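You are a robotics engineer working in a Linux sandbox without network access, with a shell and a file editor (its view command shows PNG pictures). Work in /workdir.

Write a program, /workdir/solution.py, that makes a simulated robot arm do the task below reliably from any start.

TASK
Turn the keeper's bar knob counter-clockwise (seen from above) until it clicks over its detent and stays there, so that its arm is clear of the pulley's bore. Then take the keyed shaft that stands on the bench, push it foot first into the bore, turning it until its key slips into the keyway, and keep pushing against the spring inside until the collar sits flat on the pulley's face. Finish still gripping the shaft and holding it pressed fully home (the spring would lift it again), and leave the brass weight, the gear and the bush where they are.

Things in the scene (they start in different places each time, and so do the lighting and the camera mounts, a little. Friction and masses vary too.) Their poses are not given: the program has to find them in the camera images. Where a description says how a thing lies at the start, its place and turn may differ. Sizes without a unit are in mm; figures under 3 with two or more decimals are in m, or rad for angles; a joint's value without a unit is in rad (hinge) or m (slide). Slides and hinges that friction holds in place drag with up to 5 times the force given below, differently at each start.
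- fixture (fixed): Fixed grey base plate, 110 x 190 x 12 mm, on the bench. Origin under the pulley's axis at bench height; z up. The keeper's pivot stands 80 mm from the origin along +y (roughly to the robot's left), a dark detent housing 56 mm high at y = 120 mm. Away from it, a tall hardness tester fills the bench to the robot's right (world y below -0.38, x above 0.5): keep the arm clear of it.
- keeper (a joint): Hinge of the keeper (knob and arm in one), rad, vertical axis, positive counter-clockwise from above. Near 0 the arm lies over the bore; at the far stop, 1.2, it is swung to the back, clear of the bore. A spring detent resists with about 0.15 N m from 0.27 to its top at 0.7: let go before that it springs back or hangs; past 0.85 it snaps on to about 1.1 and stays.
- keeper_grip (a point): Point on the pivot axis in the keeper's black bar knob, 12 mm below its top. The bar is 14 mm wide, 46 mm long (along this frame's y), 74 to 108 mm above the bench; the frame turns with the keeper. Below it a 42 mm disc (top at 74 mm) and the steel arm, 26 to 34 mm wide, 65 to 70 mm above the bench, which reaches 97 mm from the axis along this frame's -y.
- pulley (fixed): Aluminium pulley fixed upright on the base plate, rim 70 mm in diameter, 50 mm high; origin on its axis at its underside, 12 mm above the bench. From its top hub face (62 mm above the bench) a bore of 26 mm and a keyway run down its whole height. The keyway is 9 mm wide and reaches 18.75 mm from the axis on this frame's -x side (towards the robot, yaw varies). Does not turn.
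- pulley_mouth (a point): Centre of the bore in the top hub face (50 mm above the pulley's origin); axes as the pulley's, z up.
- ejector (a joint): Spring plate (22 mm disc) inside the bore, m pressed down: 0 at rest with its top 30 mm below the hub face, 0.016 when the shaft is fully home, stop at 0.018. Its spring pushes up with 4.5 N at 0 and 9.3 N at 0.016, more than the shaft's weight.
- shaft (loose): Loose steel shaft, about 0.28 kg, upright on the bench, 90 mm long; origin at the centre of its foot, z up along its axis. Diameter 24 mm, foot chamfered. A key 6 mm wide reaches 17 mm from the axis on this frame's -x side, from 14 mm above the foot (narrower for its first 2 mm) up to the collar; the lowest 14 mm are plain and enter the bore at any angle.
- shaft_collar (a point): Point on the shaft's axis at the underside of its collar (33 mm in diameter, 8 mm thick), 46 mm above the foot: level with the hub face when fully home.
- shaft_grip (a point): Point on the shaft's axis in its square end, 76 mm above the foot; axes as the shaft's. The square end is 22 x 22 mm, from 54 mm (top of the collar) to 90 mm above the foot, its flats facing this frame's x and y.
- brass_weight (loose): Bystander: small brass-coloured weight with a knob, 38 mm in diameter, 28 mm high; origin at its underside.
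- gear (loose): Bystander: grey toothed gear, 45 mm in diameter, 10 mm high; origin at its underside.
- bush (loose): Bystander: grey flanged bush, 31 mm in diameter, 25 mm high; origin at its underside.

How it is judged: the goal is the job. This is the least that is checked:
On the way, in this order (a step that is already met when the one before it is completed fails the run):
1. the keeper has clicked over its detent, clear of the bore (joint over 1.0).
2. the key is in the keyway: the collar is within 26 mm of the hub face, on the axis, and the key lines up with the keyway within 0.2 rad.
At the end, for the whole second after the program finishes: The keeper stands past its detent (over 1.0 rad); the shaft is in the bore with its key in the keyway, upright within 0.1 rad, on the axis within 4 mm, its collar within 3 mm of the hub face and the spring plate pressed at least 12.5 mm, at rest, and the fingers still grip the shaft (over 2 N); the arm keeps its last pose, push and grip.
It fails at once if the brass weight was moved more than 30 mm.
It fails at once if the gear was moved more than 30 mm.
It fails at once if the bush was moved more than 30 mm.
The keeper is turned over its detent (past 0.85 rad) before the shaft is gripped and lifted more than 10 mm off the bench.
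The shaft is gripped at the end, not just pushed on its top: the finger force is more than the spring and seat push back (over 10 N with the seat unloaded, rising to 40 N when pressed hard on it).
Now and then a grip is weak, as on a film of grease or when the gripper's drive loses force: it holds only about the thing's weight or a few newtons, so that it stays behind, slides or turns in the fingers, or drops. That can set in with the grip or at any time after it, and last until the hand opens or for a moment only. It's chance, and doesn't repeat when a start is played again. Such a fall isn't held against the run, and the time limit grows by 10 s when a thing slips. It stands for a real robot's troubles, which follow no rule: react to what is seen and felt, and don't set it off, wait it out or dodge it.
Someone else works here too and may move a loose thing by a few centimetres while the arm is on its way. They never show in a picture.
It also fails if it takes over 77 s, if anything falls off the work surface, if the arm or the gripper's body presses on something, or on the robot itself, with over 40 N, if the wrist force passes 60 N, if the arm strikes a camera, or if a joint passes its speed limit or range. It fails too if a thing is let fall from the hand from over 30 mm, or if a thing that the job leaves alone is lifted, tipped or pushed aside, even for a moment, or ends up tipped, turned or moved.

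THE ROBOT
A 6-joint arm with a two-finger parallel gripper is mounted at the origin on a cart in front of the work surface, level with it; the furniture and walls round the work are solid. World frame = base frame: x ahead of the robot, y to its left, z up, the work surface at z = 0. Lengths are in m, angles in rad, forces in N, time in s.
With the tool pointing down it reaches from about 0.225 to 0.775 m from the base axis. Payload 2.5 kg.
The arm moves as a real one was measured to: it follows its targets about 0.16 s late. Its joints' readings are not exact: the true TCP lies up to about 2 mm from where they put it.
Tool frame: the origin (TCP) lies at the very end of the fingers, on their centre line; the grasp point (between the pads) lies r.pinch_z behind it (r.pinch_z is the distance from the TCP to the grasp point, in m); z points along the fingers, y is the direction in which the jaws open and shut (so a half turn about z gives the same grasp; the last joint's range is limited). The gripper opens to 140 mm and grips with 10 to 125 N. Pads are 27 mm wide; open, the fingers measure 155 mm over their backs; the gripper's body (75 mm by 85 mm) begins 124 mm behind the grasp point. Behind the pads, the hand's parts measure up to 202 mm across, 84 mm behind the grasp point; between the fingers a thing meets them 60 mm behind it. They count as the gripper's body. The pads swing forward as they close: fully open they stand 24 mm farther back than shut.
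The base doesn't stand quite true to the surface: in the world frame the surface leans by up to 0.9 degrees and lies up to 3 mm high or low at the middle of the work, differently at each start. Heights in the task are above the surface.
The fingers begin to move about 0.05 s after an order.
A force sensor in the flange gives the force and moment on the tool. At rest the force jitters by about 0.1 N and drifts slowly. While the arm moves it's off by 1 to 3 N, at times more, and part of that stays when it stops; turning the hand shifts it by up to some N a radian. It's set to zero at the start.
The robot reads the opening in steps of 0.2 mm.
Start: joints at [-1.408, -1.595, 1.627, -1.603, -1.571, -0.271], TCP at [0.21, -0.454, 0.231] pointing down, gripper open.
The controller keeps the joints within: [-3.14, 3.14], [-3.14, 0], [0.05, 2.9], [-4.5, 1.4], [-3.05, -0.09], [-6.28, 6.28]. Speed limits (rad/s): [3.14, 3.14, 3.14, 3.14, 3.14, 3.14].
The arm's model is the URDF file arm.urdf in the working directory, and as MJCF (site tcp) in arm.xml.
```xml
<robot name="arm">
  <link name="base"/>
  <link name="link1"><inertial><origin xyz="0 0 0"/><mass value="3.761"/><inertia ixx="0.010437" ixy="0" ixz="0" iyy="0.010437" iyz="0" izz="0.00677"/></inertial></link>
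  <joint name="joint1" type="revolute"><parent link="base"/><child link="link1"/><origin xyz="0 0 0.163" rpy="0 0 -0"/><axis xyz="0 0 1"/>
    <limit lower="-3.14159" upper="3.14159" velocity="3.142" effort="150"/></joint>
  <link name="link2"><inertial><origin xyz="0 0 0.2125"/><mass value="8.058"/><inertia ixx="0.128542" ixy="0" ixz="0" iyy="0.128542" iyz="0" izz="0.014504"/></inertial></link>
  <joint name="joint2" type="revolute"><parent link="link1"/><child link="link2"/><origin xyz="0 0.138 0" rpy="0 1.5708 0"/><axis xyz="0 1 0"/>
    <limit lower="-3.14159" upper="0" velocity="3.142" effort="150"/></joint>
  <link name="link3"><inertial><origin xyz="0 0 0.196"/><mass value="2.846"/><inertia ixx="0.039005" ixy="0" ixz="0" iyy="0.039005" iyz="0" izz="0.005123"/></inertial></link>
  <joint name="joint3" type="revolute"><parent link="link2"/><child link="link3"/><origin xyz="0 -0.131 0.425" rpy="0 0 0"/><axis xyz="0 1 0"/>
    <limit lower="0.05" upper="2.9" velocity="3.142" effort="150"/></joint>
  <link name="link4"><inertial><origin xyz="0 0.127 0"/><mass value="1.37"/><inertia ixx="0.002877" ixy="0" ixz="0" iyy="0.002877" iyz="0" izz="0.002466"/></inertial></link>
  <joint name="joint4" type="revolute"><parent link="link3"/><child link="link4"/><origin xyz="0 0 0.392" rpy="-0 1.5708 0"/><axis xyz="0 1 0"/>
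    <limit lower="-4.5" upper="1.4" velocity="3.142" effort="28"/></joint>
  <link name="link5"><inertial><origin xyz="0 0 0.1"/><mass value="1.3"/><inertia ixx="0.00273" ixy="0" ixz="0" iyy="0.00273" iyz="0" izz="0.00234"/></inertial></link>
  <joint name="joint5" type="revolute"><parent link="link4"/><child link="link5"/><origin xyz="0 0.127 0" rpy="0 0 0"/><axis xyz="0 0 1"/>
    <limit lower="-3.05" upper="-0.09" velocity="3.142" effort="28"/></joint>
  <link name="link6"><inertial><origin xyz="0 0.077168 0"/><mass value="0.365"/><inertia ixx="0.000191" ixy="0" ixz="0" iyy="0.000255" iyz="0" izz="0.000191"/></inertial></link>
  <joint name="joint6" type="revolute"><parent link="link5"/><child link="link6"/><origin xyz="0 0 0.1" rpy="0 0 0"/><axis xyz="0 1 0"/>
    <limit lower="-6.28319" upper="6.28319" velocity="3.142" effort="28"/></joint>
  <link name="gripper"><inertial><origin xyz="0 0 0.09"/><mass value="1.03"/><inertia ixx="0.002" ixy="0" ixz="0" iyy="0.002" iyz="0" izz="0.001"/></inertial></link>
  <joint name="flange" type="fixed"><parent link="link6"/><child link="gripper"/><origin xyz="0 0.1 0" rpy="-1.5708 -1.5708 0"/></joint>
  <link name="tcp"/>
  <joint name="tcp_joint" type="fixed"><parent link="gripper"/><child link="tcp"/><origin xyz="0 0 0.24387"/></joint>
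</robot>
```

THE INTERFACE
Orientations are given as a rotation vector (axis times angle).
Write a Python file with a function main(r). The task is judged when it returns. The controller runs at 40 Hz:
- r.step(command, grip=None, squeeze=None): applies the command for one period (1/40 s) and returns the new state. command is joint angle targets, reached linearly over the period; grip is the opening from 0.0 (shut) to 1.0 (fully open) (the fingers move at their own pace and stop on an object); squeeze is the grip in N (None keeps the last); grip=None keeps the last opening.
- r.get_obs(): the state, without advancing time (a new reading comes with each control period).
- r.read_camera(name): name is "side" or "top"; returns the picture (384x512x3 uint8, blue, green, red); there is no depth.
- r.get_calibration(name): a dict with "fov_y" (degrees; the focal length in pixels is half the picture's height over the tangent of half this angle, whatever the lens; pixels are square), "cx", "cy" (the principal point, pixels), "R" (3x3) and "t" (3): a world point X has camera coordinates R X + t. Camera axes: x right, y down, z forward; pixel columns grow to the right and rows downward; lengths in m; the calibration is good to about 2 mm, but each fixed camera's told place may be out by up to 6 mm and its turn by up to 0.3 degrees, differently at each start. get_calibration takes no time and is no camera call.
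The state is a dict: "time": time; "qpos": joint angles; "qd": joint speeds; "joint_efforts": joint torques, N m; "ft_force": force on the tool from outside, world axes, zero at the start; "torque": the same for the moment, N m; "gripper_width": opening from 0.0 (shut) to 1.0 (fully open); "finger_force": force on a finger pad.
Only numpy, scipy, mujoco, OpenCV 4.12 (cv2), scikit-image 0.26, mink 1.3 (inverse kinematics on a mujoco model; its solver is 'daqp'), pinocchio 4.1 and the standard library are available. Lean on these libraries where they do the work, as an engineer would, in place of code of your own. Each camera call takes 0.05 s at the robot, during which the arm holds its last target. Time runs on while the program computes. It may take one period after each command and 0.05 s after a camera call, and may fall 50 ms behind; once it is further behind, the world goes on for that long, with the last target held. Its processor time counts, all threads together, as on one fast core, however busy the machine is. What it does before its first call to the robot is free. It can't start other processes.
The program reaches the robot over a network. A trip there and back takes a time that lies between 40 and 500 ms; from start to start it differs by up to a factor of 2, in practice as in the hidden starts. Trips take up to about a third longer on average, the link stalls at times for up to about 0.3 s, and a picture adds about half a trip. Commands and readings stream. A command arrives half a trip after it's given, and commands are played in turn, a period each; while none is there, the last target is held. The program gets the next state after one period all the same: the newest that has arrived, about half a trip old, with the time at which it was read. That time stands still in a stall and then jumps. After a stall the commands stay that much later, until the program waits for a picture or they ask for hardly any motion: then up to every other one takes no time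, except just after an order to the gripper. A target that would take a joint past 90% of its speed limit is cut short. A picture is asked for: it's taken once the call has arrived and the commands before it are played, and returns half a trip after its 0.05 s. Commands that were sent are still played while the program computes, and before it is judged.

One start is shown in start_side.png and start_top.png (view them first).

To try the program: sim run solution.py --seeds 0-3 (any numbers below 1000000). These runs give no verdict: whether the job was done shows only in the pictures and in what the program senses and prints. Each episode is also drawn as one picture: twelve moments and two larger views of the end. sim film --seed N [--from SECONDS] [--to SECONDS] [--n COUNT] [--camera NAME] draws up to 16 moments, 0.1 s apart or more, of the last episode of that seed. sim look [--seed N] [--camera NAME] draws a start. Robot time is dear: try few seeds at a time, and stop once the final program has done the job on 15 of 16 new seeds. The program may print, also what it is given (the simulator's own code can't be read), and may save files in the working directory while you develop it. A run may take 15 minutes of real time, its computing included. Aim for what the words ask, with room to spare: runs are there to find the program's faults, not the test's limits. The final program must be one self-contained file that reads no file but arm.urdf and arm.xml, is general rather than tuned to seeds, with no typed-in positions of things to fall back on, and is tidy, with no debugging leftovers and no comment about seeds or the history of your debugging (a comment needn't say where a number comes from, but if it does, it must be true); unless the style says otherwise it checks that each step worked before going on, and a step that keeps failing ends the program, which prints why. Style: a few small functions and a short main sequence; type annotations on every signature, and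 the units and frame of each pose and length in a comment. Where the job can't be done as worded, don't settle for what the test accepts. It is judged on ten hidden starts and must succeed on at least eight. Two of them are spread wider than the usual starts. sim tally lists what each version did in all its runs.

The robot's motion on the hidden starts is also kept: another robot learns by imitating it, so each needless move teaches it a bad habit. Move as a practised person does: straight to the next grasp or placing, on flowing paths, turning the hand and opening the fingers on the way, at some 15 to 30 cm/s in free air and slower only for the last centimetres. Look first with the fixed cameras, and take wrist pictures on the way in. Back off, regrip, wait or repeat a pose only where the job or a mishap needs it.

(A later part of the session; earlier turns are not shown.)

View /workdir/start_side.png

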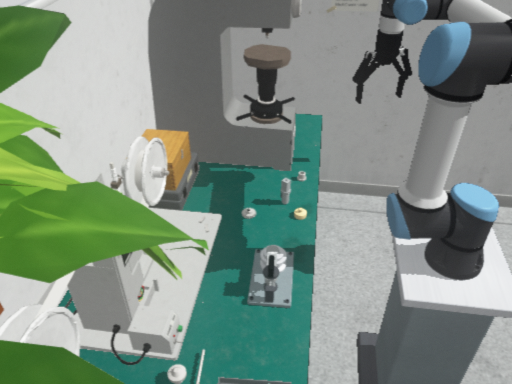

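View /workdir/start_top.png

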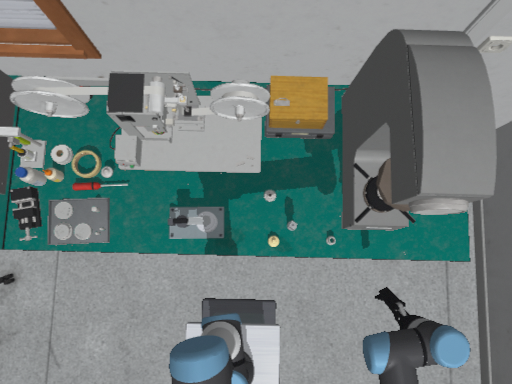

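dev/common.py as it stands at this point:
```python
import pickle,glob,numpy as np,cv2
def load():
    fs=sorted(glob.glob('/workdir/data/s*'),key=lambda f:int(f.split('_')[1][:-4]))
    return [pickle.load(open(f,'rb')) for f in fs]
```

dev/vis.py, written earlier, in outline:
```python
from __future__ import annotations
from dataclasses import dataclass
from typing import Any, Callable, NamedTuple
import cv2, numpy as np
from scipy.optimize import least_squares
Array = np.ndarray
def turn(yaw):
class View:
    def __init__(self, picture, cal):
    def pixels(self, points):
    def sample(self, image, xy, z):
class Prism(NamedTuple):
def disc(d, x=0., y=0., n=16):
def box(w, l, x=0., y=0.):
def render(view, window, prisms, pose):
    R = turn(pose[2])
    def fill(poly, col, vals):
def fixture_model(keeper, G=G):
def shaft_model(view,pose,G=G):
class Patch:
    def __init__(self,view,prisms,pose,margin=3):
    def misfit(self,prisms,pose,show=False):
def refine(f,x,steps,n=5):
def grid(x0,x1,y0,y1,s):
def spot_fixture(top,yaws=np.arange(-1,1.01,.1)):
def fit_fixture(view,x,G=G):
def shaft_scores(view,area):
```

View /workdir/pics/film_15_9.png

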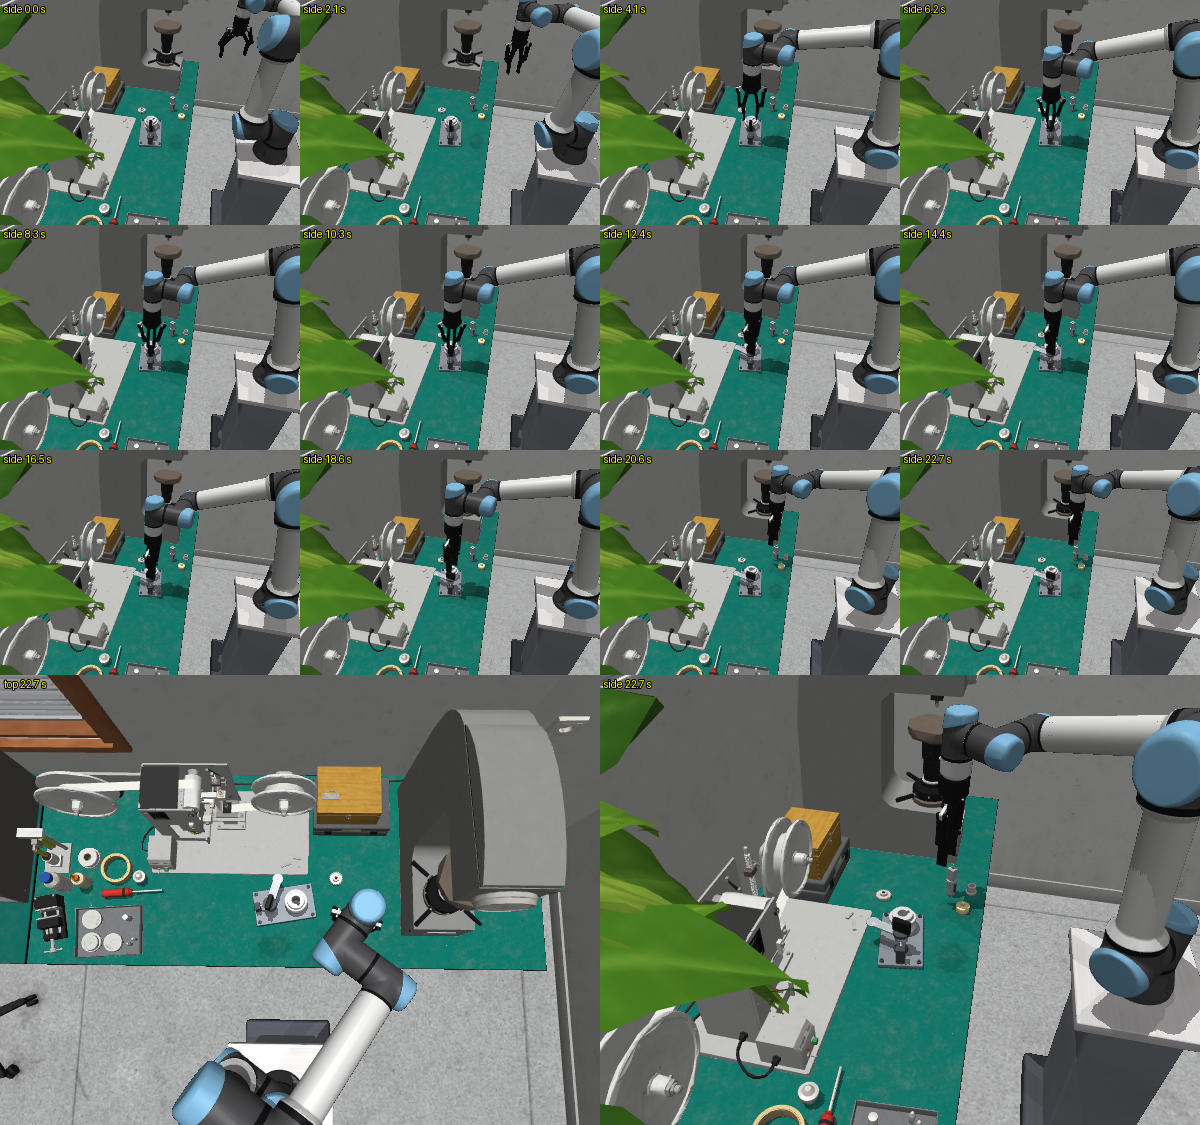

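```bash
cd /workdir/dev; python -c "
from common import *
from vis import *
O=[]
for f in sorted(glob.glob('log_*')):
  L,p,a,b=pickle.load(open(f,'rb'));R=[]
  for n,x in(('top',a),('side',b)):
    v=View(*p[n]);u,w=v.pixels(np.r_[x[:2],.062]).round().astype(int)
    R.append(cv2.resize(p[n][0][w-15:w+15,u-15:u+15],None,fx=14,fy=14,interpolation=0))
    g=grid(-.035,.035,-.035,.035,.07/420)[:420,:420]
    R.append(v.sample(p[n][0],x[:2]-g@turn(x[2]).T,.062))
  O.append(np.hstack(R))
cv2.imwrite('/tmp/a.png',np.vstack(O))
"
```

View /tmp/a.png

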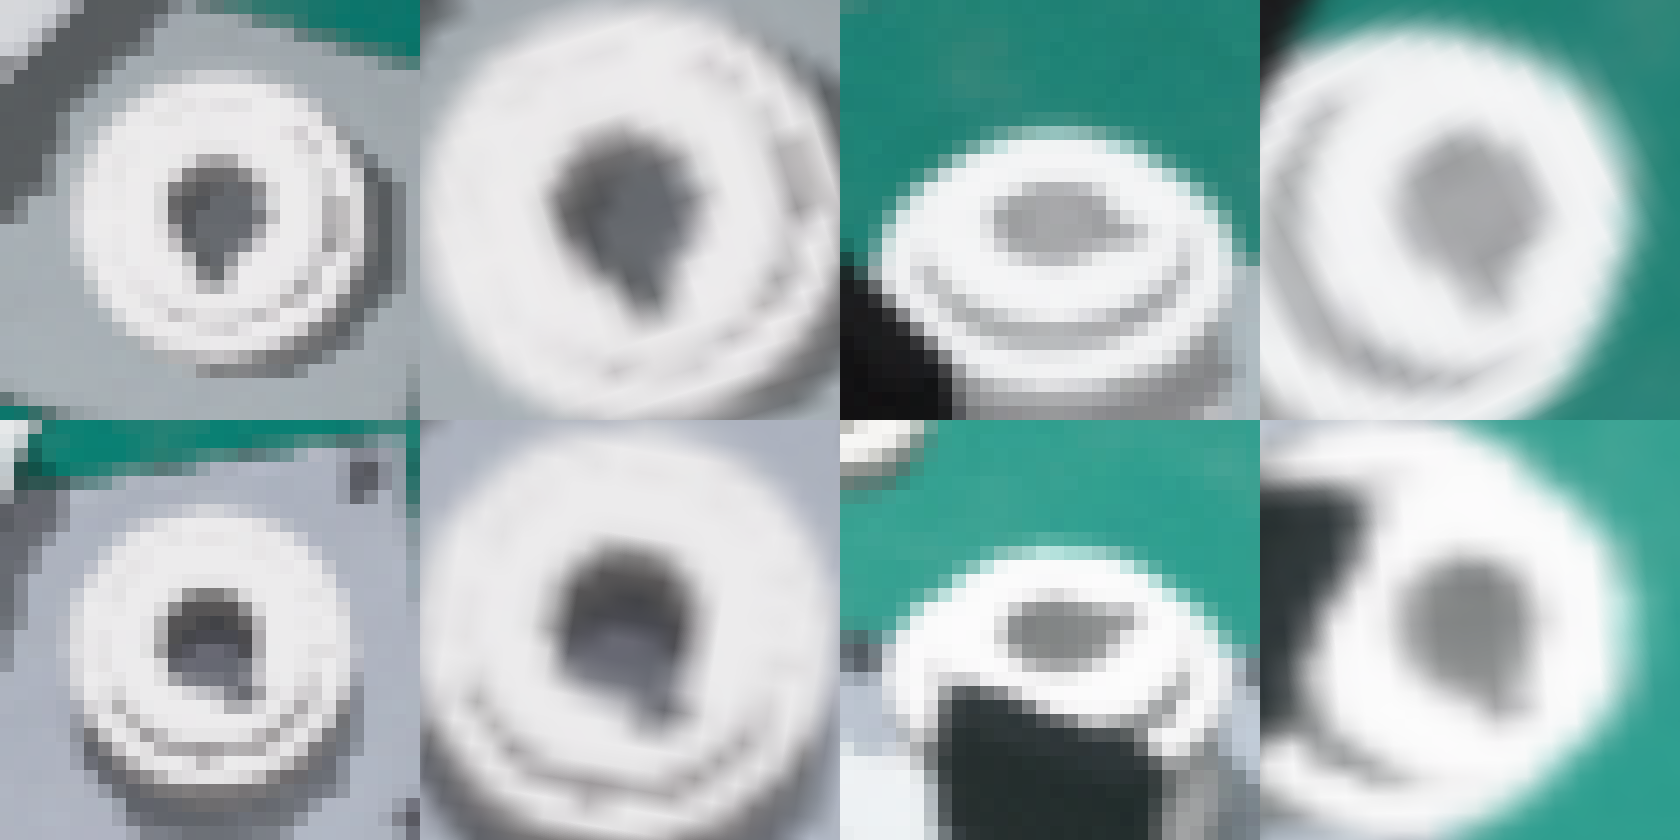

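```bash
cd /workdir; cat > solution.py <<'E'
"""Turn the keeper aside, then push the keyed shaft home into the pulley.

The fixed cameras find the parts by fitting drawn models to the pictures. Turning the knob
finds its pivot by feel, which takes out the cameras' offsets. The shaft goes in by feel.

Lengths are in m, angles in rad, forces in N, times in s, all in the world frame unless noted.
A hand pose is (x, y, z, yaw) of the TCP, pointing down, with the jaws closing across the yaw.
A part's pose is (x, y, yaw) of its frame on the bench.
"""
from dataclasses import dataclass
from typing import Any, Callable, NamedTuple, Optional

import cv2
import mujoco
import numpy as np
from scipy.ndimage import distance_transform_edt, maximum_filter
from scipy.spatial.transform import Rotation

Array = np.ndarray
cv2.setNumThreads(1)

PERIOD = 0.025                  # s, one control step
FULL_OPENING = 0.140            # m between the pads
TRAVEL_SPEED = 0.28             # m/s in free air
NEAR_SPEED = 0.12               # m/s with the fingers round a part
TURN_SPEED = 1.7                # rad/s of the hand in free air
PAD_STIFFNESS = 22e3            # N/m sideways, between the joints' reading of the TCP and a contact
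PRESS_STIFFNESS = 15e3          # N/m vertically, between the target and the joints' reading

PIVOT = np.array([0.0, 0.080])  # m, the keeper's axis in the fixture's frame
KEEPER_OPEN = 1.1               # rad, where the detent holds the keeper
KNOB_WIDTH = 0.0135             # m, opening read with the knob gripped
SHAFT_WIDTH = 0.0215            # m, opening read with the shaft's flats gripped
KNOB_GRIP_Z = 0.085             # m, TCP above the bench on the knob
SHAFT_GRIP_Z = 0.062            # m, TCP above the shaft's foot
HOVER_Z = 0.150                 # m, TCP above the bench, clear of all parts
HUB_Z = 0.062                   # m, hub face above the bench
KEY_DEPTH = 0.014               # m of foot in the bore when the key meets the hub face
HOME_DEPTH = 0.046              # m of foot in the bore when the collar meets the hub face


class Failure(Exception):
    """The job can't go on."""


class Mishap(Exception):
    """A step went wrong in a way that another try may mend."""


def turn(yaw: float) -> Array:
    """2 x 2 rotation about z."""
    return np.array([[np.cos(yaw), -np.sin(yaw)], [np.sin(yaw), np.cos(yaw)]])


def nearest(angle: float, to: float, period: float = 2 * np.pi) -> float:
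    """The angle, moved by whole periods as near as it gets to `to`."""
    return angle + period * np.round((to - angle) / period)


# ---------------------------------------------------------------- pictures and models

class View:
    """One picture with its camera, which is moved by `shift` (world x, y) from its told place."""

    def __init__(self, picture: Array, calibration: dict, shift: Array) -> None:
        focal = picture.shape[0] / 2 / np.tan(np.radians(calibration["fov_y"]) / 2)  # pixels
        lens = np.array([[focal, 0, calibration["cx"]], [0, focal, calibration["cy"]], [0, 0, 1]])
        self.matrix = lens @ calibration["R"]
        self.eye = -np.transpose(calibration["R"]) @ calibration["t"] + np.r_[shift, 0]
        blue, green, red = cv2.split(picture.astype(np.float32))
        tint = (green - red) / (green + 10)
        bench = (tint > 0.3) & (blue > 0.7 * green)
        if bench.sum() < 1000:
            raise Failure("the green bench is not in view")
        ratio = np.median(red[bench] / green[bench])
        self.green = green
        self.grey = (red - ratio * green) / (1 - ratio)  # 0 on the bench, lit or in shadow
        self.solid = np.clip(1.5 - 2 * tint / np.median(tint[bench]), 0, 1)  # 1 on grey things

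    def pixels(self, xy: Array, z: float) -> Array:
        """Column and row of the world points `xy` at height z."""
        ray = (xy - self.eye[:2]) @ self.matrix[:, :2].T + (z - self.eye[2]) * self.matrix[:, 2]
        return ray[..., :2] / ray[..., 2:]

    def sample(self, image: Array, xy: Array, z: float) -> Array:
        """The image's values over a grid of world points at height z."""
        where = self.pixels(xy, z).astype(np.float32)
        return cv2.remap(image, where, None, cv2.INTER_LINEAR, borderMode=cv2.BORDER_REPLICATE)


class Prism(NamedTuple):
    """An upright piece of a part. Pieces of one paint share their fitted brightness."""
    outline: Array  # m, convex and counter-clockwise, in the part's frame
    low: float      # m above the bench
    high: float     # m above the bench
    paint: int
    shade: float = 1.0


def disc(diameter: float, x: float = 0.0, y: float = 0.0, corners: int = 16) -> Array:
    """Outline of a circle centred on (x, y)."""
    angle = np.arange(corners) * 2 * np.pi / corners
    return np.c_[np.cos(angle), np.sin(angle)] * diameter / 2 + [x, y]


def box(size_x: float, size_y: float, x: float = 0.0, y: float = 0.0) -> Array:
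    """Outline of a rectangle centred on (x, y)."""
    return np.array([[1, 1], [-1, 1], [-1, -1], [1, -1]]) * [size_x / 2, size_y / 2] + [x, y]


def fixture_model(keeper: float, keyway: float = 0.0) -> list[Prism]:
    """The fixture, back to front, for a keeper angle and the pulley's yaw on the plate."""
    swing = turn(keeper).T
    screws = [disc(0.008, x, y, 8) for x in (-0.045, 0.045) for y in (-0.045, 0.123)]
    return [Prism(box(0.110, 0.190, 0, 0.039), 0, 0.012, 0),
            *[Prism(screw, 0.012, 0.018, 0, 0.4) for screw in screws],
            Prism(disc(0.071), 0.012, 0.053, 1),
            Prism(disc(0.053), 0.053, HUB_Z, 1),
            Prism(disc(0.026), HUB_Z, HUB_Z, 2),
            Prism(box(0.0125, 0.008, -0.0120) @ turn(keyway).T, HUB_Z, HUB_Z, 2),
            Prism(disc(0.036, *PIVOT, 12), 0.012, 0.028, 3),
            Prism(disc(0.032, *PIVOT, 8), 0.028, 0.065, 4),
            Prism(box(0.021, 0.017, 0, 0.120), 0.012, 0.056, 3),
            Prism(box(0.026, 0.080, 0, -0.040) @ swing + PIVOT, 0.065, 0.070, 5),
            Prism(disc(0.034, 0, -0.080) @ swing + PIVOT, 0.065, 0.070, 5),
            Prism(disc(0.042, *PIVOT), 0.070, 0.074, 3),
            Prism(box(0.014, 0.043) @ swing + PIVOT, 0.074, 0.108, 6)]


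def shaft_model(view: View, pose: Array) -> list[Prism]:
    """The standing shaft, back to front as the view sees it."""
    body = Prism(disc(0.024), 0.001, HOME_DEPTH, 0)
    key = Prism(box(0.006, 0.006, -0.014), KEY_DEPTH, HOME_DEPTH, 0, 0.5)
    key_in_front = turn(pose[2])[:, 0] @ (view.eye[:2] - pose[:2]) < 0
    return [*((body, key) if key_in_front else (key, body)),
            Prism(disc(0.033), HOME_DEPTH, 0.054, 1),
            Prism(box(0.022, 0.022), 0.054, 0.090, 2),
            Prism(disc(0.005, corners=6), 0.090, 0.090, 2, 0.55)]


ROUND_SHAFT = [Prism(disc(0.024), 0.001, HOME_DEPTH, 0), Prism(disc(0.033), HOME_DEPTH, 0.054, 0),
               Prism(disc(0.026), 0.054, 0.090, 1)]  # the shaft before its yaw is known


class Patch:
    """The pixels on and round a part in one view, to compare drawn models with."""
    FINE = 5                                  # drawn pixels per picture pixel, each way
    WEIGHTS = np.array([1 / 15, 1 / 15, 2])   # of grey, green and solid

    def __init__(self, view: View, region: list[Prism], pose: Array) -> None:
        self.view = view
        corners = np.vstack([view.pixels(p.outline @ turn(pose[2]).T + pose[:2], z)
                             for p in region for z in (p.low, p.high)]).astype(int)
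        self.corner = np.maximum(corners.min(0) - 3, 0)
        end = np.minimum(corners.max(0) + 5, view.grey.shape[::-1])
        self.size = end - self.corner
        if self.size.min() < 5:
            raise Failure("a part lies outside the picture")
        crop = np.s_[self.corner[1]:end[1], self.corner[0]:end[0]]
        image = np.dstack([view.grey[crop], view.green[crop], view.solid[crop]])
        covered = cv2.dilate((self.draw(region, pose)[..., 0] < 0.9).astype(np.uint8), None)
        self.used = cv2.dilate(covered, None) > 0
        outside = distance_transform_edt(covered, return_distances=False, return_indices=True)
        self.seen = image[self.used]
        self.background = cv2.medianBlur(image[tuple(outside)], 3)[self.used]

    def draw(self, model: list[Prism], pose: Array) -> Array:
        """Per pixel: the share of background, then each paint's top, side and side shading."""
        basis = np.eye(4 + 3 * max(p.paint for p in model), dtype=np.float32)
        faces = np.zeros(self.size[::-1] * self.FINE, np.uint8)
        shares = [basis[0]]
        for prism in model:
            xy = prism.outline @ turn(pose[2]).T + pose[:2]
            low, high = (
                np.rint(((self.view.pixels(xy, z) - self.corner + 0.5) * self.FINE - 0.5) * 16)
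                .astype(np.int32) for z in (prism.low, prism.high))
            top, side, shading = basis[1 + 3 * prism.paint:][:3] * prism.shade
            edges, sight = xy - np.roll(xy, 1, 0), self.view.eye[:2] - xy
            facing = edges[:, 1] * sight[:, 0] > edges[:, 0] * sight[:, 1]
            slant = edges @ sight[0] / np.hypot(*edges.T) / np.hypot(*sight[0])
            for i in np.flatnonzero(facing & (prism.high > prism.low)):
                wall = np.array([low[i - 1], low[i], high[i], high[i - 1]])
                cv2.fillConvexPoly(faces, wall, len(shares), cv2.LINE_8, 4)
                shares.append(side + slant[i] * shading)
            cv2.fillConvexPoly(faces, high, len(shares), cv2.LINE_8, 4)
            shares.append(top)
        image = cv2.resize(np.take(shares, faces, 0), tuple(self.size), interpolation=cv2.INTER_AREA)
        return cv2.GaussianBlur(image, (3, 3), 0.6)

    def misfit(self, model: list[Prism], pose: Array) -> Array:
        """Robust residuals of the model at this pose, with its paints' brightness fitted."""
        drawn = self.draw(model, pose)[self.used].astype(float)
        rest, paints = self.seen - drawn[:, :1] * self.background, drawn[:, 1:]
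        normal = paints.T @ paints + 0.01 * np.eye(paints.shape[1])
        rest[:, :2] -= paints @ np.linalg.solve(normal, paints.T @ rest[:, :2])
        rest[:, 2] -= 1 - drawn[:, 0]
        return self.soften(rest)

    def cost(self, model: list[Prism], pose: Array) -> float:
        """Sum of the squared residuals."""
        return float(np.sum(self.misfit(model, pose) ** 2))

    def gain(self, model: list[Prism], pose: Array) -> float:
        """How much better the model explains the pixels than the background alone."""
        return float(np.sum(self.soften(self.seen - self.background) ** 2)) - self.cost(model, pose)

    def soften(self, rest: Array) -> Array:
        """Weighted residuals, with the large ones made to count less."""
        weighted = (rest * self.WEIGHTS).ravel()
        return weighted / (1 + weighted ** 2) ** 0.25


def refine(misfit: Callable[[Array], Array], start: Array, steps: list[float], rounds: int) -> Array:
    """Gauss-Newton with differences wide enough to span the drawing's pixels."""
    x, probes = np.array(start, float), np.diag(steps)
    for _ in range(rounds):
        slopes = np.array([misfit(x + probe) - misfit(x - probe) for probe in probes]).T / 2
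        change = np.clip(-1.4 * np.linalg.lstsq(slopes, misfit(x), rcond=None)[0], -3, 3)
        x += probes @ change
        if np.abs(change).max() < 0.1:
            break
    return x


def grid(low: Array, high: Array, cell: float) -> Array:
    """Points (x, y) over a rectangle."""
    axes = [np.arange(a, b + cell / 2, cell) for a, b in zip(low, high)]
    return np.stack(np.meshgrid(*axes, indexing="ij"), -1)


REACH = np.array([0.25, -0.45]), np.array([0.80, 0.50])  # m, corners of the area searched


# ---------------------------------------------------------------- finding the parts

def spot_fixture(view: View, yaws: Array) -> Array:
    """Rough pose of the fixture: a plate's outline round a bright pulley and a dark knob."""
    area, cells = grid(*REACH, 0.004), grid([-0.12, -0.12], [0.12, 0.12], 0.004)
    solid, grey = view.sample(view.solid, area, 0.012), view.sample(view.grey, area, 0.070)
    centre = np.array([0, 0.039])  # m, the plate's middle in the fixture's frame
    scores = []
    for yaw in yaws:
        local = cells @ turn(yaw)
        edge = (np.abs(local) - [0.055, 0.095]).max(-1)
        inner, outer, pulley, knob = (mask.astype(np.float32) / mask.sum() for mask in (
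            np.abs(edge + 0.006) < 0.006, np.abs(edge - 0.006) < 0.006,
            np.linalg.norm(local + centre, axis=-1) < 0.030,
            np.linalg.norm(local + centre - PIVOT, axis=-1) < 0.020))
        scores.append(cv2.filter2D(solid, -1, inner - outer)
                      + cv2.filter2D(grey, -1, pulley - knob) / 300)
    if np.max(scores) < 0.6:
        raise Failure("the fixture is not in view")
    best, row, column = np.unravel_index(np.argmax(scores), np.shape(scores))
    return np.r_[area[row, column] - turn(yaws[best]) @ centre, yaws[best]]


def fit_fixture(view: View, rough: Array) -> Array:
    """The fixture's (x, y, yaw, keeper angle), from a rough guess of the same."""
    state = rough
    for rounds in (3, 2):
        patch = Patch(view, fixture_model(state[3]), state)
        state = refine(lambda s: patch.misfit(fixture_model(s[3]), s), state,
                       [0.001, 0.001, 0.01, 0.03], rounds)
    return state


def read_keeper(views: list[View], fixture: Array) -> float:
    """The keeper's angle."""
    angles = np.arange(0, 1.25, 0.1)
    sweep = [piece for angle in angles[::3] for piece in fixture_model(angle)[-4:]]
    patches = [Patch(view, fixture_model(0) + sweep, fixture) for view in views]
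    costs = [sum(patch.cost(fixture_model(angle), fixture) for patch in patches) for angle in angles]
    return angles[np.argmin(costs)]


def read_keyway(views: list[View], fixture: Array) -> float:
    """The pulley's yaw in the world, from the keyway in its open hub face."""
    yaws, costs = np.arange(-1.2, 1.21, 0.1), 0
    fits = []
    for view in views:
        patch = Patch(view, [Prism(disc(0.032), HUB_Z, HUB_Z, 0)], fixture)
        xy = refine(lambda p: patch.misfit(fixture_model(KEEPER_OPEN), np.r_[p, fixture[2]]),
                    fixture[:2], [0.001, 0.001], 2)
        fits.append((patch, xy))
        costs += np.array([patch.cost(fixture_model(KEEPER_OPEN, yaw), np.r_[xy, fixture[2]])
                           for yaw in yaws])

    def misfit(state: Array) -> Array:
        """State: the pulley's yaw on the plate, then its (x, y) in each view."""
        return np.concatenate([patch.misfit(fixture_model(KEEPER_OPEN, state[0]), np.r_[xy, fixture[2]])
                               for (patch, _), xy in zip(fits, state[1:].reshape(-1, 2))])

    start = np.r_[yaws[np.argmin(costs)], np.ravel([xy for _, xy in fits])]
    return fixture[2] + refine(misfit, start, [0.08] + [0.0007] * 2 * len(fits), 3)[0]


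def spot_shaft(views: list[View], area: Array) -> list[Array]:
    """The likeliest places (x, y) of a standing shaft: a grey column with bench on both sides."""
    score = 0
    for view in views:
        across = (view.eye[:2] - area) @ turn(np.pi / 2)
        across /= np.linalg.norm(across, axis=-1, keepdims=True)
        on, beside = ([view.sample(view.solid, area + across * side, z)
                       for z in (0.008, 0.03, 0.05, 0.07, 0.09) for side in (-reach, reach)]
                      for reach in (0.007, 0.024))
        score += (np.mean(on, 0) + np.min(on, 0) - np.mean(beside, 0)
                  + view.sample(view.grey, area, 0.09) / 500)
    peaks = score == maximum_filter(score, 7)
    return list(area[peaks][np.argsort(-score[peaks])[:3]])


def centre_shaft(view: View, xy: Array) -> tuple[Patch, Array]:
    """The patch and place (x, y) of a standing shaft near `xy`."""
    for _ in range(2):
        patch = Patch(view, ROUND_SHAFT, np.r_[xy, 0])
        xy = refine(lambda p: patch.misfit(ROUND_SHAFT, np.r_[p, 0]), xy, [0.001, 0.001], 3)
    return Patch(view, [Prism(disc(0.034), 0.005, 0.090, 0)], np.r_[xy, 0]), xy


def fit_shaft(views: list[View], area: Array) -> tuple[Array, Array]:
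    """The shaft's place (x, y) in each view and its four possible yaws, the likeliest first."""
    fits = max(([centre_shaft(view, xy) for view in views] for xy in spot_shaft(views, area)),
               key=lambda fit: min(patch.gain(ROUND_SHAFT, np.r_[xy, 0]) for patch, xy in fit))
    patches, places = zip(*fits)
    print("DBG gain", [(round(p.gain(ROUND_SHAFT, np.r_[xy, 0])), round(p.cost(ROUND_SHAFT, np.r_[xy, 0]))) for p, xy in fits])

    def misfit(state: Array) -> Array:
        """State: the shaft's yaw, then its (x, y) in each view."""
        poses = [np.r_[xy, state[0]] for xy in state[1:].reshape(-1, 2)]
        return np.concatenate([patch.misfit(shaft_model(patch.view, pose), pose)
                               for patch, pose in zip(patches, poses)])

    state = min((np.r_[yaw, np.ravel(places)] for yaw in np.arange(0, 2 * np.pi, np.pi / 12)),
                key=lambda s: np.sum(misfit(s) ** 2))
    state = refine(misfit, state, [0.08] + [0.0007] * 2 * len(views), 3)
    side, xy = patches[-1], state[-2:]
    yaws = state[0] + np.arange(4) * np.pi / 2
    costs = []
    for yaw in yaws:
        model = shaft_model(side.view, np.r_[xy, yaw])
        place = refine(lambda p: side.misfit(model, np.r_[p, yaw]), xy, [0.0007, 0.0007], 2)
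        costs.append(side.cost(model, np.r_[place, yaw]))
    print("DBG quad", np.round(np.sort(costs) - min(costs)))
    return state[1:].reshape(-1, 2), yaws[np.argsort(costs)]


@dataclass
class Shaft:
    """Where the shaft stands."""
    xy: Array         # m, of its axis
    rise: float       # m, the bench under it above the bench under the fixture
    yaws: Array       # rad, its four possible yaws, the likeliest first
    side_xy: Array    # m, where the side camera alone puts it


class Scene:
    """What is known of the parts, with both cameras tied to the fixture."""

    def __init__(self, robot: Any) -> None:
        self.robot = robot
        self.shifts = {"top": np.zeros(2), "side": np.zeros(2)}  # m, corrections to the cameras
        top, side = self.look()
        from_top = fit_fixture(top, np.r_[spot_fixture(top, np.arange(-1, 1.01, 0.1)), 0.05])
        from_side = fit_fixture(side, np.r_[spot_fixture(side, from_top[2:3]), from_top[3]])
        if np.linalg.norm(from_side[:2] - from_top[:2]) > 0.04:
            raise Failure("the cameras disagree on where the fixture is")
        state = from_top + (from_side - from_top) * [0.5, 0.3, 0.4, 0.3]
        self.fixture, self.keeper = state[:3], state[3]
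        for name, view, seen in (("top", top, from_top), ("side", side, from_side)):
            self.shifts[name] = state[:2] - seen[:2]
            view.eye[:2] += self.shifts[name]
        self.keyway = self.fixture[2]  # rad, the pulley's yaw
        self.find_shaft(top, side)

    def look(self, names: tuple[str, ...] = ("top", "side")) -> list[View]:
        """New pictures."""
        pictures = [self.robot.read_camera(name) for name in names]
        return [View(picture, self.robot.get_calibration(name), self.shifts[name])
                for name, picture in zip(names, pictures)]

    @property
    def pivot(self) -> Array:
        """The keeper's axis (x, y)."""
        return self.fixture[:2] + turn(self.fixture[2]) @ PIVOT

    def move_pivot(self, felt: Array) -> None:
        """Shift everything seen so that the keeper's axis lies where it was felt."""
        offset = felt - self.pivot
        print("DBG pivot offset", offset * 1e3)
        for xy in (self.fixture[:2], self.shaft.xy, self.shaft.side_xy, *self.shifts.values()):
            xy += offset

    def find_shaft(self, top: View, side: View) -> None:
        """Find the shaft anywhere. A higher bench shows as a farther place in the side view."""
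        (from_top, from_side), yaws = fit_shaft([top, side], grid(*REACH, 0.004))
        slope = (side.eye[2] - 0.05) / (side.eye[1] - from_top[1])
        rise = np.clip(0.75 * slope * (from_top[1] - from_side[1]), -0.006, 0.006)
        xy = from_top + (from_side - from_top) * [0.5, 0] + rise * (top.eye[:2] - from_top) / top.eye[2]
        self.shaft = Shaft(xy, rise, yaws, from_side)
        print("DBG shaft", self.shaft, from_top)

    def check_shaft(self, side: View) -> None:
        """Follow the shaft if it has been moved; the hand hides it from the top camera."""
        old = self.shaft
        (seen,), yaws = fit_shaft([side], grid(old.side_xy - 0.08, old.side_xy + 0.08, 0.004))
        print("DBG recheck", (seen - old.side_xy) * 1e3, yaws)
        if np.linalg.norm(seen - old.side_xy) > 0.004:
            self.shaft = Shaft(old.xy + seen - old.side_xy, old.rise, yaws, seen)


# ---------------------------------------------------------------- the arm

def smooth_path(poses: list[Array], speeds: list[float], turn_speed: float = TURN_SPEED,
                blend: float = 0.55) -> Array:
    """Hand poses, one a period, along straight legs whose corners are rounded over `blend` s."""
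    legs = np.diff(poses, axis=0)
    spans = np.maximum(np.linalg.norm(legs[:, :3], axis=1) / speeds, np.abs(legs[:, 3]) / turn_speed)
    knots = np.r_[0, np.cumsum(spans + 1e-6)]
    window = np.hanning(round(blend / PERIOD) + 1)
    times = np.arange(-blend, knots[-1] + blend + PERIOD, PERIOD)
    return np.transpose([np.convolve(np.interp(times, knots, axis), window / window.sum(), "valid")
                         for axis in np.transpose(poses)])[2:]


class Arm:
    """The arm, driven by hand poses."""

    def __init__(self, robot: Any) -> None:
        self.robot = robot
        self.model = mujoco.MjModel.from_xml_path("arm.xml")
        self.data = mujoco.MjData(self.model)
        self.raw_force = np.zeros(3)   # N, lightly smoothed
        self.zero = np.zeros(3)        # N, the sensor's reading without contact
        self.order: dict = {}          # the gripper's next order
        state = robot.get_obs()
        self.joints = np.array(state["qpos"])
        self.read(state)
        self.target = self.pose.copy()

    def tcp(self, joints: Array) -> tuple[Array, Array]:
        """Position and rotation matrix of the TCP."""
        self.data.qpos[:] = joints
        mujoco.mj_kinematics(self.model, self.data)
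        return self.data.site_xpos[0], self.data.site_xmat[0].reshape(3, 3)

    def read(self, state: dict) -> None:
        """Take in a state."""
        joints = state["qpos"]
        position, axes = self.tcp(joints)
        self.pose = np.r_[position, nearest(np.arctan2(axes[1, 0], axes[0, 0]), joints[0] - joints[5])]
        self.raw_force += 0.5 * (state["ft_force"] - self.raw_force)
        self.force = self.raw_force - self.zero
        self.width = state["gripper_width"] * FULL_OPENING
        self.finger_force = state["finger_force"]
        self.time = state["time"]

    def tare(self) -> None:
        """Draw the force's zero towards the present reading; call only without contact."""
        self.zero += 0.3 * (self.raw_force - self.zero)

    def grip(self, opening: float, squeeze: Optional[float] = None) -> None:
        """Order an opening (m) and a squeeze (N), sent with the next step."""
        self.order = {"grip": opening / FULL_OPENING, "squeeze": squeeze}

    def step(self, pose: Array) -> None:
        """Command a hand pose for one period."""
        wanted = Rotation.from_euler("xz", [np.pi, pose[3]]).as_matrix()
        jacobian = np.zeros((6, 6))
        for _ in range(2):
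            position, axes = self.tcp(self.joints)
            mujoco.mj_comPos(self.model, self.data)
            mujoco.mj_jacSite(self.model, self.data, jacobian[:3], jacobian[3:], 0)
            error = np.r_[pose[:3] - position, Rotation.from_matrix(wanted @ axes.T).as_rotvec()]
            self.joints = self.joints + np.linalg.solve(jacobian, error)
        if np.abs(error).max() > 0.01:
            raise Failure(f"the hand can't reach {np.round(pose, 3)}")
        self.target = np.array(pose, float)
        self.read(self.robot.step(self.joints, **self.order))
        self.order = {}

    def move(self, poses: list[Array], speeds: list[float],
             watch: Callable[[], None] = lambda: None) -> None:
        """Flow through the poses at each leg's speed (m/s), calling `watch` every period."""
        for pose in smooth_path([self.target, *poses], speeds):
            self.step(pose)
            watch()

    def wait(self, seconds: float, until: Callable[[], bool] = lambda: False) -> bool:
        """Hold the target until the condition is met or the time is up; says if it was met."""
        for _ in range(round(seconds / PERIOD)):
            if until():
                return True
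            self.step(self.target)
        return until()

    def close(self, squeeze: float) -> bool:
        """Shut the fingers until they stop on something; says if they did."""
        self.grip(0.0, squeeze)
        widths = []
        for _ in range(round(1.6 / PERIOD)):
            self.step(self.target)
            widths.append(self.width)
            if self.finger_force < 0.5 and self.width > 0.035:
                self.tare()
            if self.finger_force > 0.5 * squeeze and len(widths) > 3 and np.ptp(widths[-3:]) < 0.0005:
                break
        return self.width > 0.008


# ---------------------------------------------------------------- the keeper

def turn_knob(arm: Arm, pivot: Array, angle: float) -> Array:
    """Turn the gripped knob by `angle`, giving way sideways. Returns its axis (x, y) as felt.

    The axis lies midway between the pads at every yaw, so each reading puts it on a line.
    """
    information, evidence = 0.05 * np.eye(2), 0.05 * pivot
    start = arm.target
    yaws = smooth_path([start, start + [0, 0, 0, angle]], [NEAR_SPEED], turn_speed=0.7)[:, 3]
    for yaw in np.r_[np.full(6, start[3]), yaws, np.full(40, yaws[-1])]:
        along, across = turn(arm.pose[3]).T
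        push, gap = arm.force[:2] @ across, arm.width - KNOB_WIDTH
        contact = arm.pose[:2] + arm.force[:2] / PAD_STIFFNESS
        if gap < 0.001 or abs(push) > 12:
            middle = contact @ across + np.sign(push) * max(gap, 0) / 2
            information, evidence = information + np.outer(across, across), evidence + across * middle
            pivot = np.linalg.solve(information, evidence)
        change = pivot + (contact - pivot) @ along * turn(yaw)[:, 0] - arm.target[:2]
        arm.step(np.r_[arm.target[:2] + np.clip(0.3 * change, -0.0006, 0.0006), start[2], yaw])
        if yaw > yaws[-1] - 0.002 and arm.pose[3] > yaws[-1] - 0.08:
            break
    return pivot


def open_keeper(arm: Arm, scene: Scene) -> None:
    """Grip the knob, turn it over its detent and let go."""
    yaw = nearest(scene.fixture[2] + scene.keeper + np.pi / 2, arm.target[3] - 0.3, np.pi)
    arm.grip(0.054)
    arm.move([np.r_[scene.pivot, HOVER_Z, yaw], np.r_[scene.pivot, KNOB_GRIP_Z, yaw]],
             [TRAVEL_SPEED, NEAR_SPEED])
    if arm.close(10):
        arm.grip(0.0, 14)
        scene.move_pivot(turn_knob(arm, scene.pivot, KEEPER_OPEN - scene.keeper))
    arm.grip(0.058)
    arm.wait(0.1)


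def clear_bore(arm: Arm, scene: Scene) -> None:
    """Open the keeper and go on to the shaft, from where the cameras check the keeper."""
    for _ in range(3):
        open_keeper(arm, scene)
        arm.move([np.r_[arm.target[:2], 0.135, arm.target[3]], over_shaft(arm, scene.shaft, HOVER_Z)],
                 [0.18, TRAVEL_SPEED])
        top, side = scene.look()
        scene.keeper = read_keeper([top, side], scene.fixture)
        print("DBG keeper", scene.keeper, arm.time)
        if scene.keeper > 0.95:
            scene.keyway = read_keyway([top, side], scene.fixture)
            print("DBG keyway", scene.keyway, scene.keyway - scene.fixture[2])
            scene.check_shaft(side)
            return
        print(f"The keeper stands at {scene.keeper:.1f} rad.")
    raise Failure("the keeper does not stay over its detent")


# ---------------------------------------------------------------- the shaft

def over_shaft(arm: Arm, shaft: Shaft, height: float) -> Array:
    """Hand pose over the shaft, on the flats that keep the hand narrow towards the tester."""
    yaw = nearest(shaft.yaws[0], nearest(np.pi / 2, arm.target[3], np.pi), np.pi / 2)
    return np.r_[shaft.xy, height + shaft.rise / 2, yaw]


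def check_grip(arm: Arm) -> None:
    """Raise a mishap if the shaft has left the fingers."""
    if arm.width < SHAFT_WIDTH - 0.005:
        raise Mishap("the shaft left the fingers")


def pick_shaft(arm: Arm, shaft: Shaft) -> None:
    """Come down on the shaft and grip its flats."""
    yaw = nearest(shaft.yaws[0], arm.target[3], np.pi / 2)
    grasp = np.r_[shaft.xy, SHAFT_GRIP_Z + shaft.rise / 2, yaw]
    arm.move([np.r_[shaft.xy, 0.120, yaw], grasp], [0.18, NEAR_SPEED])
    arm.close(50)
    print("DBG picked", arm.width, arm.finger_force, arm.force, arm.time)
    if abs(arm.width - SHAFT_WIDTH) > 0.002:
        raise Mishap("the fingers did not close on the shaft's flats")


def carry_shaft(arm: Arm, scene: Scene) -> Array:
    """Bring the foot over the bore, key to keyway. Returns the hand pose with the foot at its mouth."""
    start = arm.target
    mouth = np.r_[scene.fixture[:2], start[2] - scene.shaft.rise + HUB_Z,
                  start[3] + nearest(scene.keyway - scene.shaft.yaws[0], 0)]
    arm.move([start + [0, 0, 0.060, 0], mouth + [0, 0, 0.040, 0], mouth + [0, 0, 0.008, 0]],
             [0.16, TRAVEL_SPEED, 0.08], lambda: check_grip(arm))
    return mouth


def give_way(arm: Arm) -> Array:
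    """The next target (x, y), moved with any sideways force."""
    size = np.linalg.norm(arm.force[:2])
    if size < 2.5:
        return arm.target[:2]
    way = arm.force[:2] / size
    room = (arm.pose[:2] - arm.target[:2]) @ way + size / PAD_STIFFNESS
    return arm.target[:2] + way * np.clip(0.25 * room, 0, 0.0003)


def push_down(arm: Arm, mouth_z: float) -> float:
    """Lower the shaft until something stops it. Returns the depth (m) of its foot."""
    depths = []
    for _ in range(round(15 / PERIOD)):
        depth = mouth_z - arm.pose[2]
        depths.append(depth)
        limit = depth + 0.002
        if depth > KEY_DEPTH + 0.005:
            limit = max(limit, HOME_DEPTH - 0.003)
        elif depth > 0.005:
            limit = max(limit, KEY_DEPTH - 0.002)
        elif depth < -0.002:
            limit = max(limit, -0.001)
        change = np.clip(0.2 * (limit - mouth_z + arm.target[2]), -0.001, 0.03 * PERIOD)
        arm.step(np.r_[give_way(arm), arm.target[2] - change, arm.target[3]])
        check_grip(arm)
        if arm.force[2] > 14 and len(depths) > 20 and depth - depths[-20] < 0.0002:
            break
    return mouth_z - arm.pose[2]


def main(r: Any) -> None:
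    """Do the job, or say why not."""
    try:
        arm, scene = Arm(r), Scene(r)
        clear_bore(arm, scene)
        pick_shaft(arm, scene.shaft)
        mouth = carry_shaft(arm, scene)
        for _ in range(10):
            arm.step(arm.target); arm.tare()
        print("DBG insert", arm.time, mouth)
        d = push_down(arm, mouth[2])
        print("DBG depth", d, arm.force, (arm.pose - mouth) * 1e3, (arm.pose - arm.target) * 1e3, arm.time)
    except (Failure, Mishap) as reason:
        print(f"Stopped: {reason}.")
E
cat > dev/wrap.py <<'E'

_main=main
def main(r):
    import pickle,time
    np.set_printoptions(precision=3,suppress=True,linewidth=200)
    rec={'log':[],'pics':[]}
    class P:
        pinch_z=r.pinch_z
        get_obs=staticmethod(r.get_obs);get_calibration=staticmethod(r.get_calibration);step=staticmethod(r.step)
        def read_camera(s,n):
            p=r.read_camera(n);rec['pics'].append((n,p,r.get_calibration(n),r.get_obs()['time']));return p
    st=Arm.step
    def step(a,p):
        st(a,p);rec['log'].append(np.r_[a.time,a.target,a.pose,a.force,a.width,a.finger_force,r.get_obs()['torque']])
    Arm.step=step
    try:_main(P())
    finally:
        f=f'/workdir/runs/{time.time_ns()//1000000%100000000}.pkl';pickle.dump(rec,open(f,'wb'));print(f)
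E
cat > dev/go.sh <<'E'
cd /workdir; mkdir -p runs; cat solution.py $2 dev/wrap.py > dev/try.py; sim run dev/try.py --seeds $1
E
cat > dev/show.py <<'E'
import pickle,sys,numpy as np
L=np.array(pickle.load(open(f'/workdir/runs/{sys.argv[1]}.pkl','rb'))['log']);a,b,k=float(sys.argv[2]),float(sys.argv[3]),int(sys.argv[4])
L=L[(L[:,0]>a)&(L[:,0]<b)];o=L[0,1:5]*[1,1,0,0]
for l in L[::k]:print('%.2f cmd %6.1f %6.1f %6.1f %5.2f | %6.1f %6.1f %6.2f %5.2f | F %5.1f %5.1f %5.1f w %.1f ff %.1f T %.2f %.2f %.2f'%(l[0],*((l[1:5]-o)*[1e3,1e3,1e3,1]),*((l[5:9]-o)*[1e3,1e3,1e3,1]),*l[9:12],l[12]*1e3,*l[13:17]))
E
cat > dev/t5.py <<'E'
import sys;sys.path.insert(0,'/workdir')
from common import *
import solution as S,time
np.set_printoptions(precision=3,suppress=True,linewidth=200)
class R:
    def __init__(s,d):s.d=d
    def read_camera(s,n):return s.d[n][0]
    def get_calibration(s,n):return s.d[n+'_cal']
for d in load():
    t=time.process_time();sc=S.Scene(R(d));t1=time.process_time();sc.check_shaft(sc.look()[1]);print(sc.fixture,sc.keeper,t1-t,time.process_time()-t1,'\n')
E
cd dev; OMP_NUM_THREADS=1 OPENBLAS_NUM_THREADS=1 python t5.py
```

```text
DBG gain [(1190, 312), (1428, 288)]
DBG quad [  0.  57. 121. 155.]
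DBG shaft Shaft(xy=array([ 0.609, -0.304]), rise=np.float64(-0.004063892005549603), yaws=array([3.44 , 8.152, 6.582, 5.011]), side_xy=array([ 0.609, -0.296])) [ 0.609 -0.304]
DBG gain [(1429, 287)]
DBG quad [  0.  54. 116. 157.]
DBG recheck [ 0.082 -0.087] [3.418 8.13  6.56  4.989]
[ 0.552  0.037 -0.294] 0.04493538734095007 0.711134287 0.09439772299999993 

DBG gain [(1043, 202), (2195, 341)]
DBG quad [  0.  49. 111. 171.]
DBG shaft Shaft(xy=array([ 0.422, -0.182]), rise=np.float64(0.0027161893359243868), yaws=array([3.237, 7.95 , 6.379, 4.808]), side_xy=array([ 0.421, -0.187])) [ 0.422 -0.182]
DBG gain [(2193, 343)]
DBG quad [  0.  52. 112. 172.]
DBG recheck [0.054 0.019] [3.244 7.956 6.386 4.815]
[0.487 0.222 0.269] 0.07036780334442594 0.6072584269999999 0.08944240900000011 

DBG gain [(1122, 207), (2913, 561)]
DBG quad [ 0.  3. 23. 48.]
DBG shaft Shaft(xy=array([ 0.482, -0.15 ]), rise=np.float64(-0.0031623617431235772), yaws=array([5.608, 0.896, 2.467, 4.038]), side_xy=array([ 0.483, -0.145])) [ 0.481 -0.15 ]
DBG gain [(2911, 558)]
DBG quad [ 0.  9. 34. 70.]
DBG recheck [ 0.136 -0.342] [ 5.71   7.281  8.852 10.423]
[ 0.565  0.071 -0.246] 0.09060422204167119 0.614437532 0.0943038930000002 

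DBG gain [(1254, 318), (2386, 315)]
DBG quad [  0.  91.  99. 100.]
DBG shaft Shaft(xy=array([ 0.571, -0.141]), rise=np.float64(0.0025823131646199285), yaws=array([1.998, 5.14 , 3.569, 6.711]), side_xy=array([ 0.571, -0.145])) [ 0.572 -0.141]
DBG gain [(2381, 318)]
DBG quad [  0.  91.  97. 102.]
DBG recheck [-0.009 -0.035] [1.989 5.13  3.559 6.701]
[0.463 0.105 0.049] 0.054926226897155275 0.5497318230000001 0.09334882099999975 

DBG gain [(1253, 315), (2628, 414)]
DBG quad [  0.  22.  79. 130.]
DBG shaft Shaft(xy=array([ 0.497, -0.055]), rise=np.float64(0.0006647332919476054), yaws=array([0.727, 2.298, 5.44 , 3.869]), side_xy=array([ 0.498, -0.056])) [ 0.496 -0.055]
DBG gain [(2625, 414)]
DBG quad [  0.  25.  82. 133.]
DBG recheck [-0.02   0.015] [0.723 2.294 5.436 3.865]
[ 0.459  0.16  -0.255] 0.06393347482096808 0.6789042320000003 0.09376918199999995 

DBG gain [(1145, 472), (1850, 310)]
DBG quad [  0.  12. 133. 141.]
DBG shaft Shaft(xy=array([ 0.532, -0.303]), rise=np.float64(-0.00327535491402217), yaws=array([4.743, 7.884, 9.455, 6.313]), side_xy=array([ 0.532, -0.296])) [ 0.531 -0.302]
DBG gain [(1845, 313)]
DBG quad [  0.  11. 131. 139.]
DBG recheck [ 0.034 -0.036] [4.741 7.882 9.453 6.312]
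[ 0.581  0.043 -0.133] 0.10018542062981753 0.6241529900000002 0.09627853399999964 

DBG gain [(1052, 248), (2446, 405)]
DBG quad [  0.  76. 152. 201.]
DBG shaft Shaft(xy=array([ 0.578, -0.161]), rise=np.float64(0.000559548832124372), yaws=array([3.529, 8.241, 6.67 , 5.1  ]), side_xy=array([ 0.578, -0.162])) [ 0.579 -0.161]
DBG gain [(2446, 406)]
DBG quad [  0.  79. 153. 204.]
DBG recheck [-0.118  0.065] [3.517 8.23  6.659 5.088]
[ 0.473  0.046 -0.075] 0.06842685543068888 0.5823280080000002 0.08998284900000009 

DBG gain [(946, 327), (2258, 639)]
DBG quad [  0.  44. 119. 179.]
DBG shaft Shaft(xy=array([ 0.463, -0.227]), rise=np.float64(-0.0009051742347873006), yaws=array([2.837, 7.549, 4.407, 5.978]), side_xy=array([ 0.463, -0.225])) [ 0.463 -0.227]
DBG gain [(2267, 639)]
DBG quad [  0.  41. 117. 173.]
DBG recheck [ 0.026 -0.1  ] [2.844 7.557 4.415 5.986]
[ 0.467 -0.021 -0.164] 0.05507071436643577 0.6617065290000008 0.08708819699999992 

DBG gain [(1340, 352), (2282, 444)]
DBG quad [  0.  61. 102. 121.]
DBG shaft Shaft(xy=array([ 0.439, -0.306]), rise=np.float64(0.0038304951954995984), yaws=array([ 5.611,  7.182,  8.753, 10.323]), side_xy=array([ 0.439, -0.314])) [ 0.439 -0.307]
DBG gain [(2284, 437)]
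DBG quad [  0.  60. 103. 121.]
DBG recheck [ 0.02  -0.098] [ 5.611  7.182  8.752 10.323]
[0.531 0.192 0.171] 0.012548132129335945 0.5459941700000002 0.09504262299999944 

DBG gain [(1168, 245), (2874, 532)]
DBG quad [  0.  81. 145. 221.]
DBG shaft Shaft(xy=array([ 0.46 , -0.211]), rise=np.float64(0.0026543399725502503), yaws=array([3.517, 8.229, 6.658, 5.088]), side_xy=array([ 0.46 , -0.216])) [ 0.46  -0.211]
DBG gain [(2874, 532)]
DBG quad [  0.  80. 147. 228.]
DBG recheck [ 0.03  -0.063] [3.51  8.222 6.651 5.08 ]
[ 0.562  0.037 -0.276] 0.05660197652479199 0.6386559609999996 0.0987738260000004 

DBG gain [(1149, 252), (2291, 359)]
DBG quad [  0.  32.  61. 131.]
DBG shaft Shaft(xy=array([ 0.472, -0.196]), rise=np.float64(-0.0008343059024515983), yaws=array([3.819, 8.531, 6.96 , 5.39 ]), side_xy=array([ 0.472, -0.194])) [ 0.471 -0.196]
DBG gain [(2291, 362)]
DBG quad [  0.  27.  53. 131.]
DBG recheck [ 0.106 -0.307] [3.81  8.522 6.952 5.381]
[ 0.553  0.108 -0.212] 0.04628258243100196 0.6482146680000005 0.10428069099999959 

DBG gain [(1228, 273), (2447, 475)]
DBG quad [  0.  30.  72. 137.]
DBG shaft Shaft(xy=array([ 0.505, -0.205]), rise=np.float64(0.0004194183603999104), yaws=array([ 5.654,  7.225,  8.796, 10.366]), side_xy=array([ 0.506, -0.206])) [ 0.504 -0.205]
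DBG gain [(2442, 475)]
DBG quad [  0.  24.  64. 138.]
DBG recheck [0.06 0.04] [ 5.63   7.201  8.772 10.342]
[ 0.586 -0.036  0.169] 0.08674376671001897 0.5394329639999995 0.10040926799999994
```

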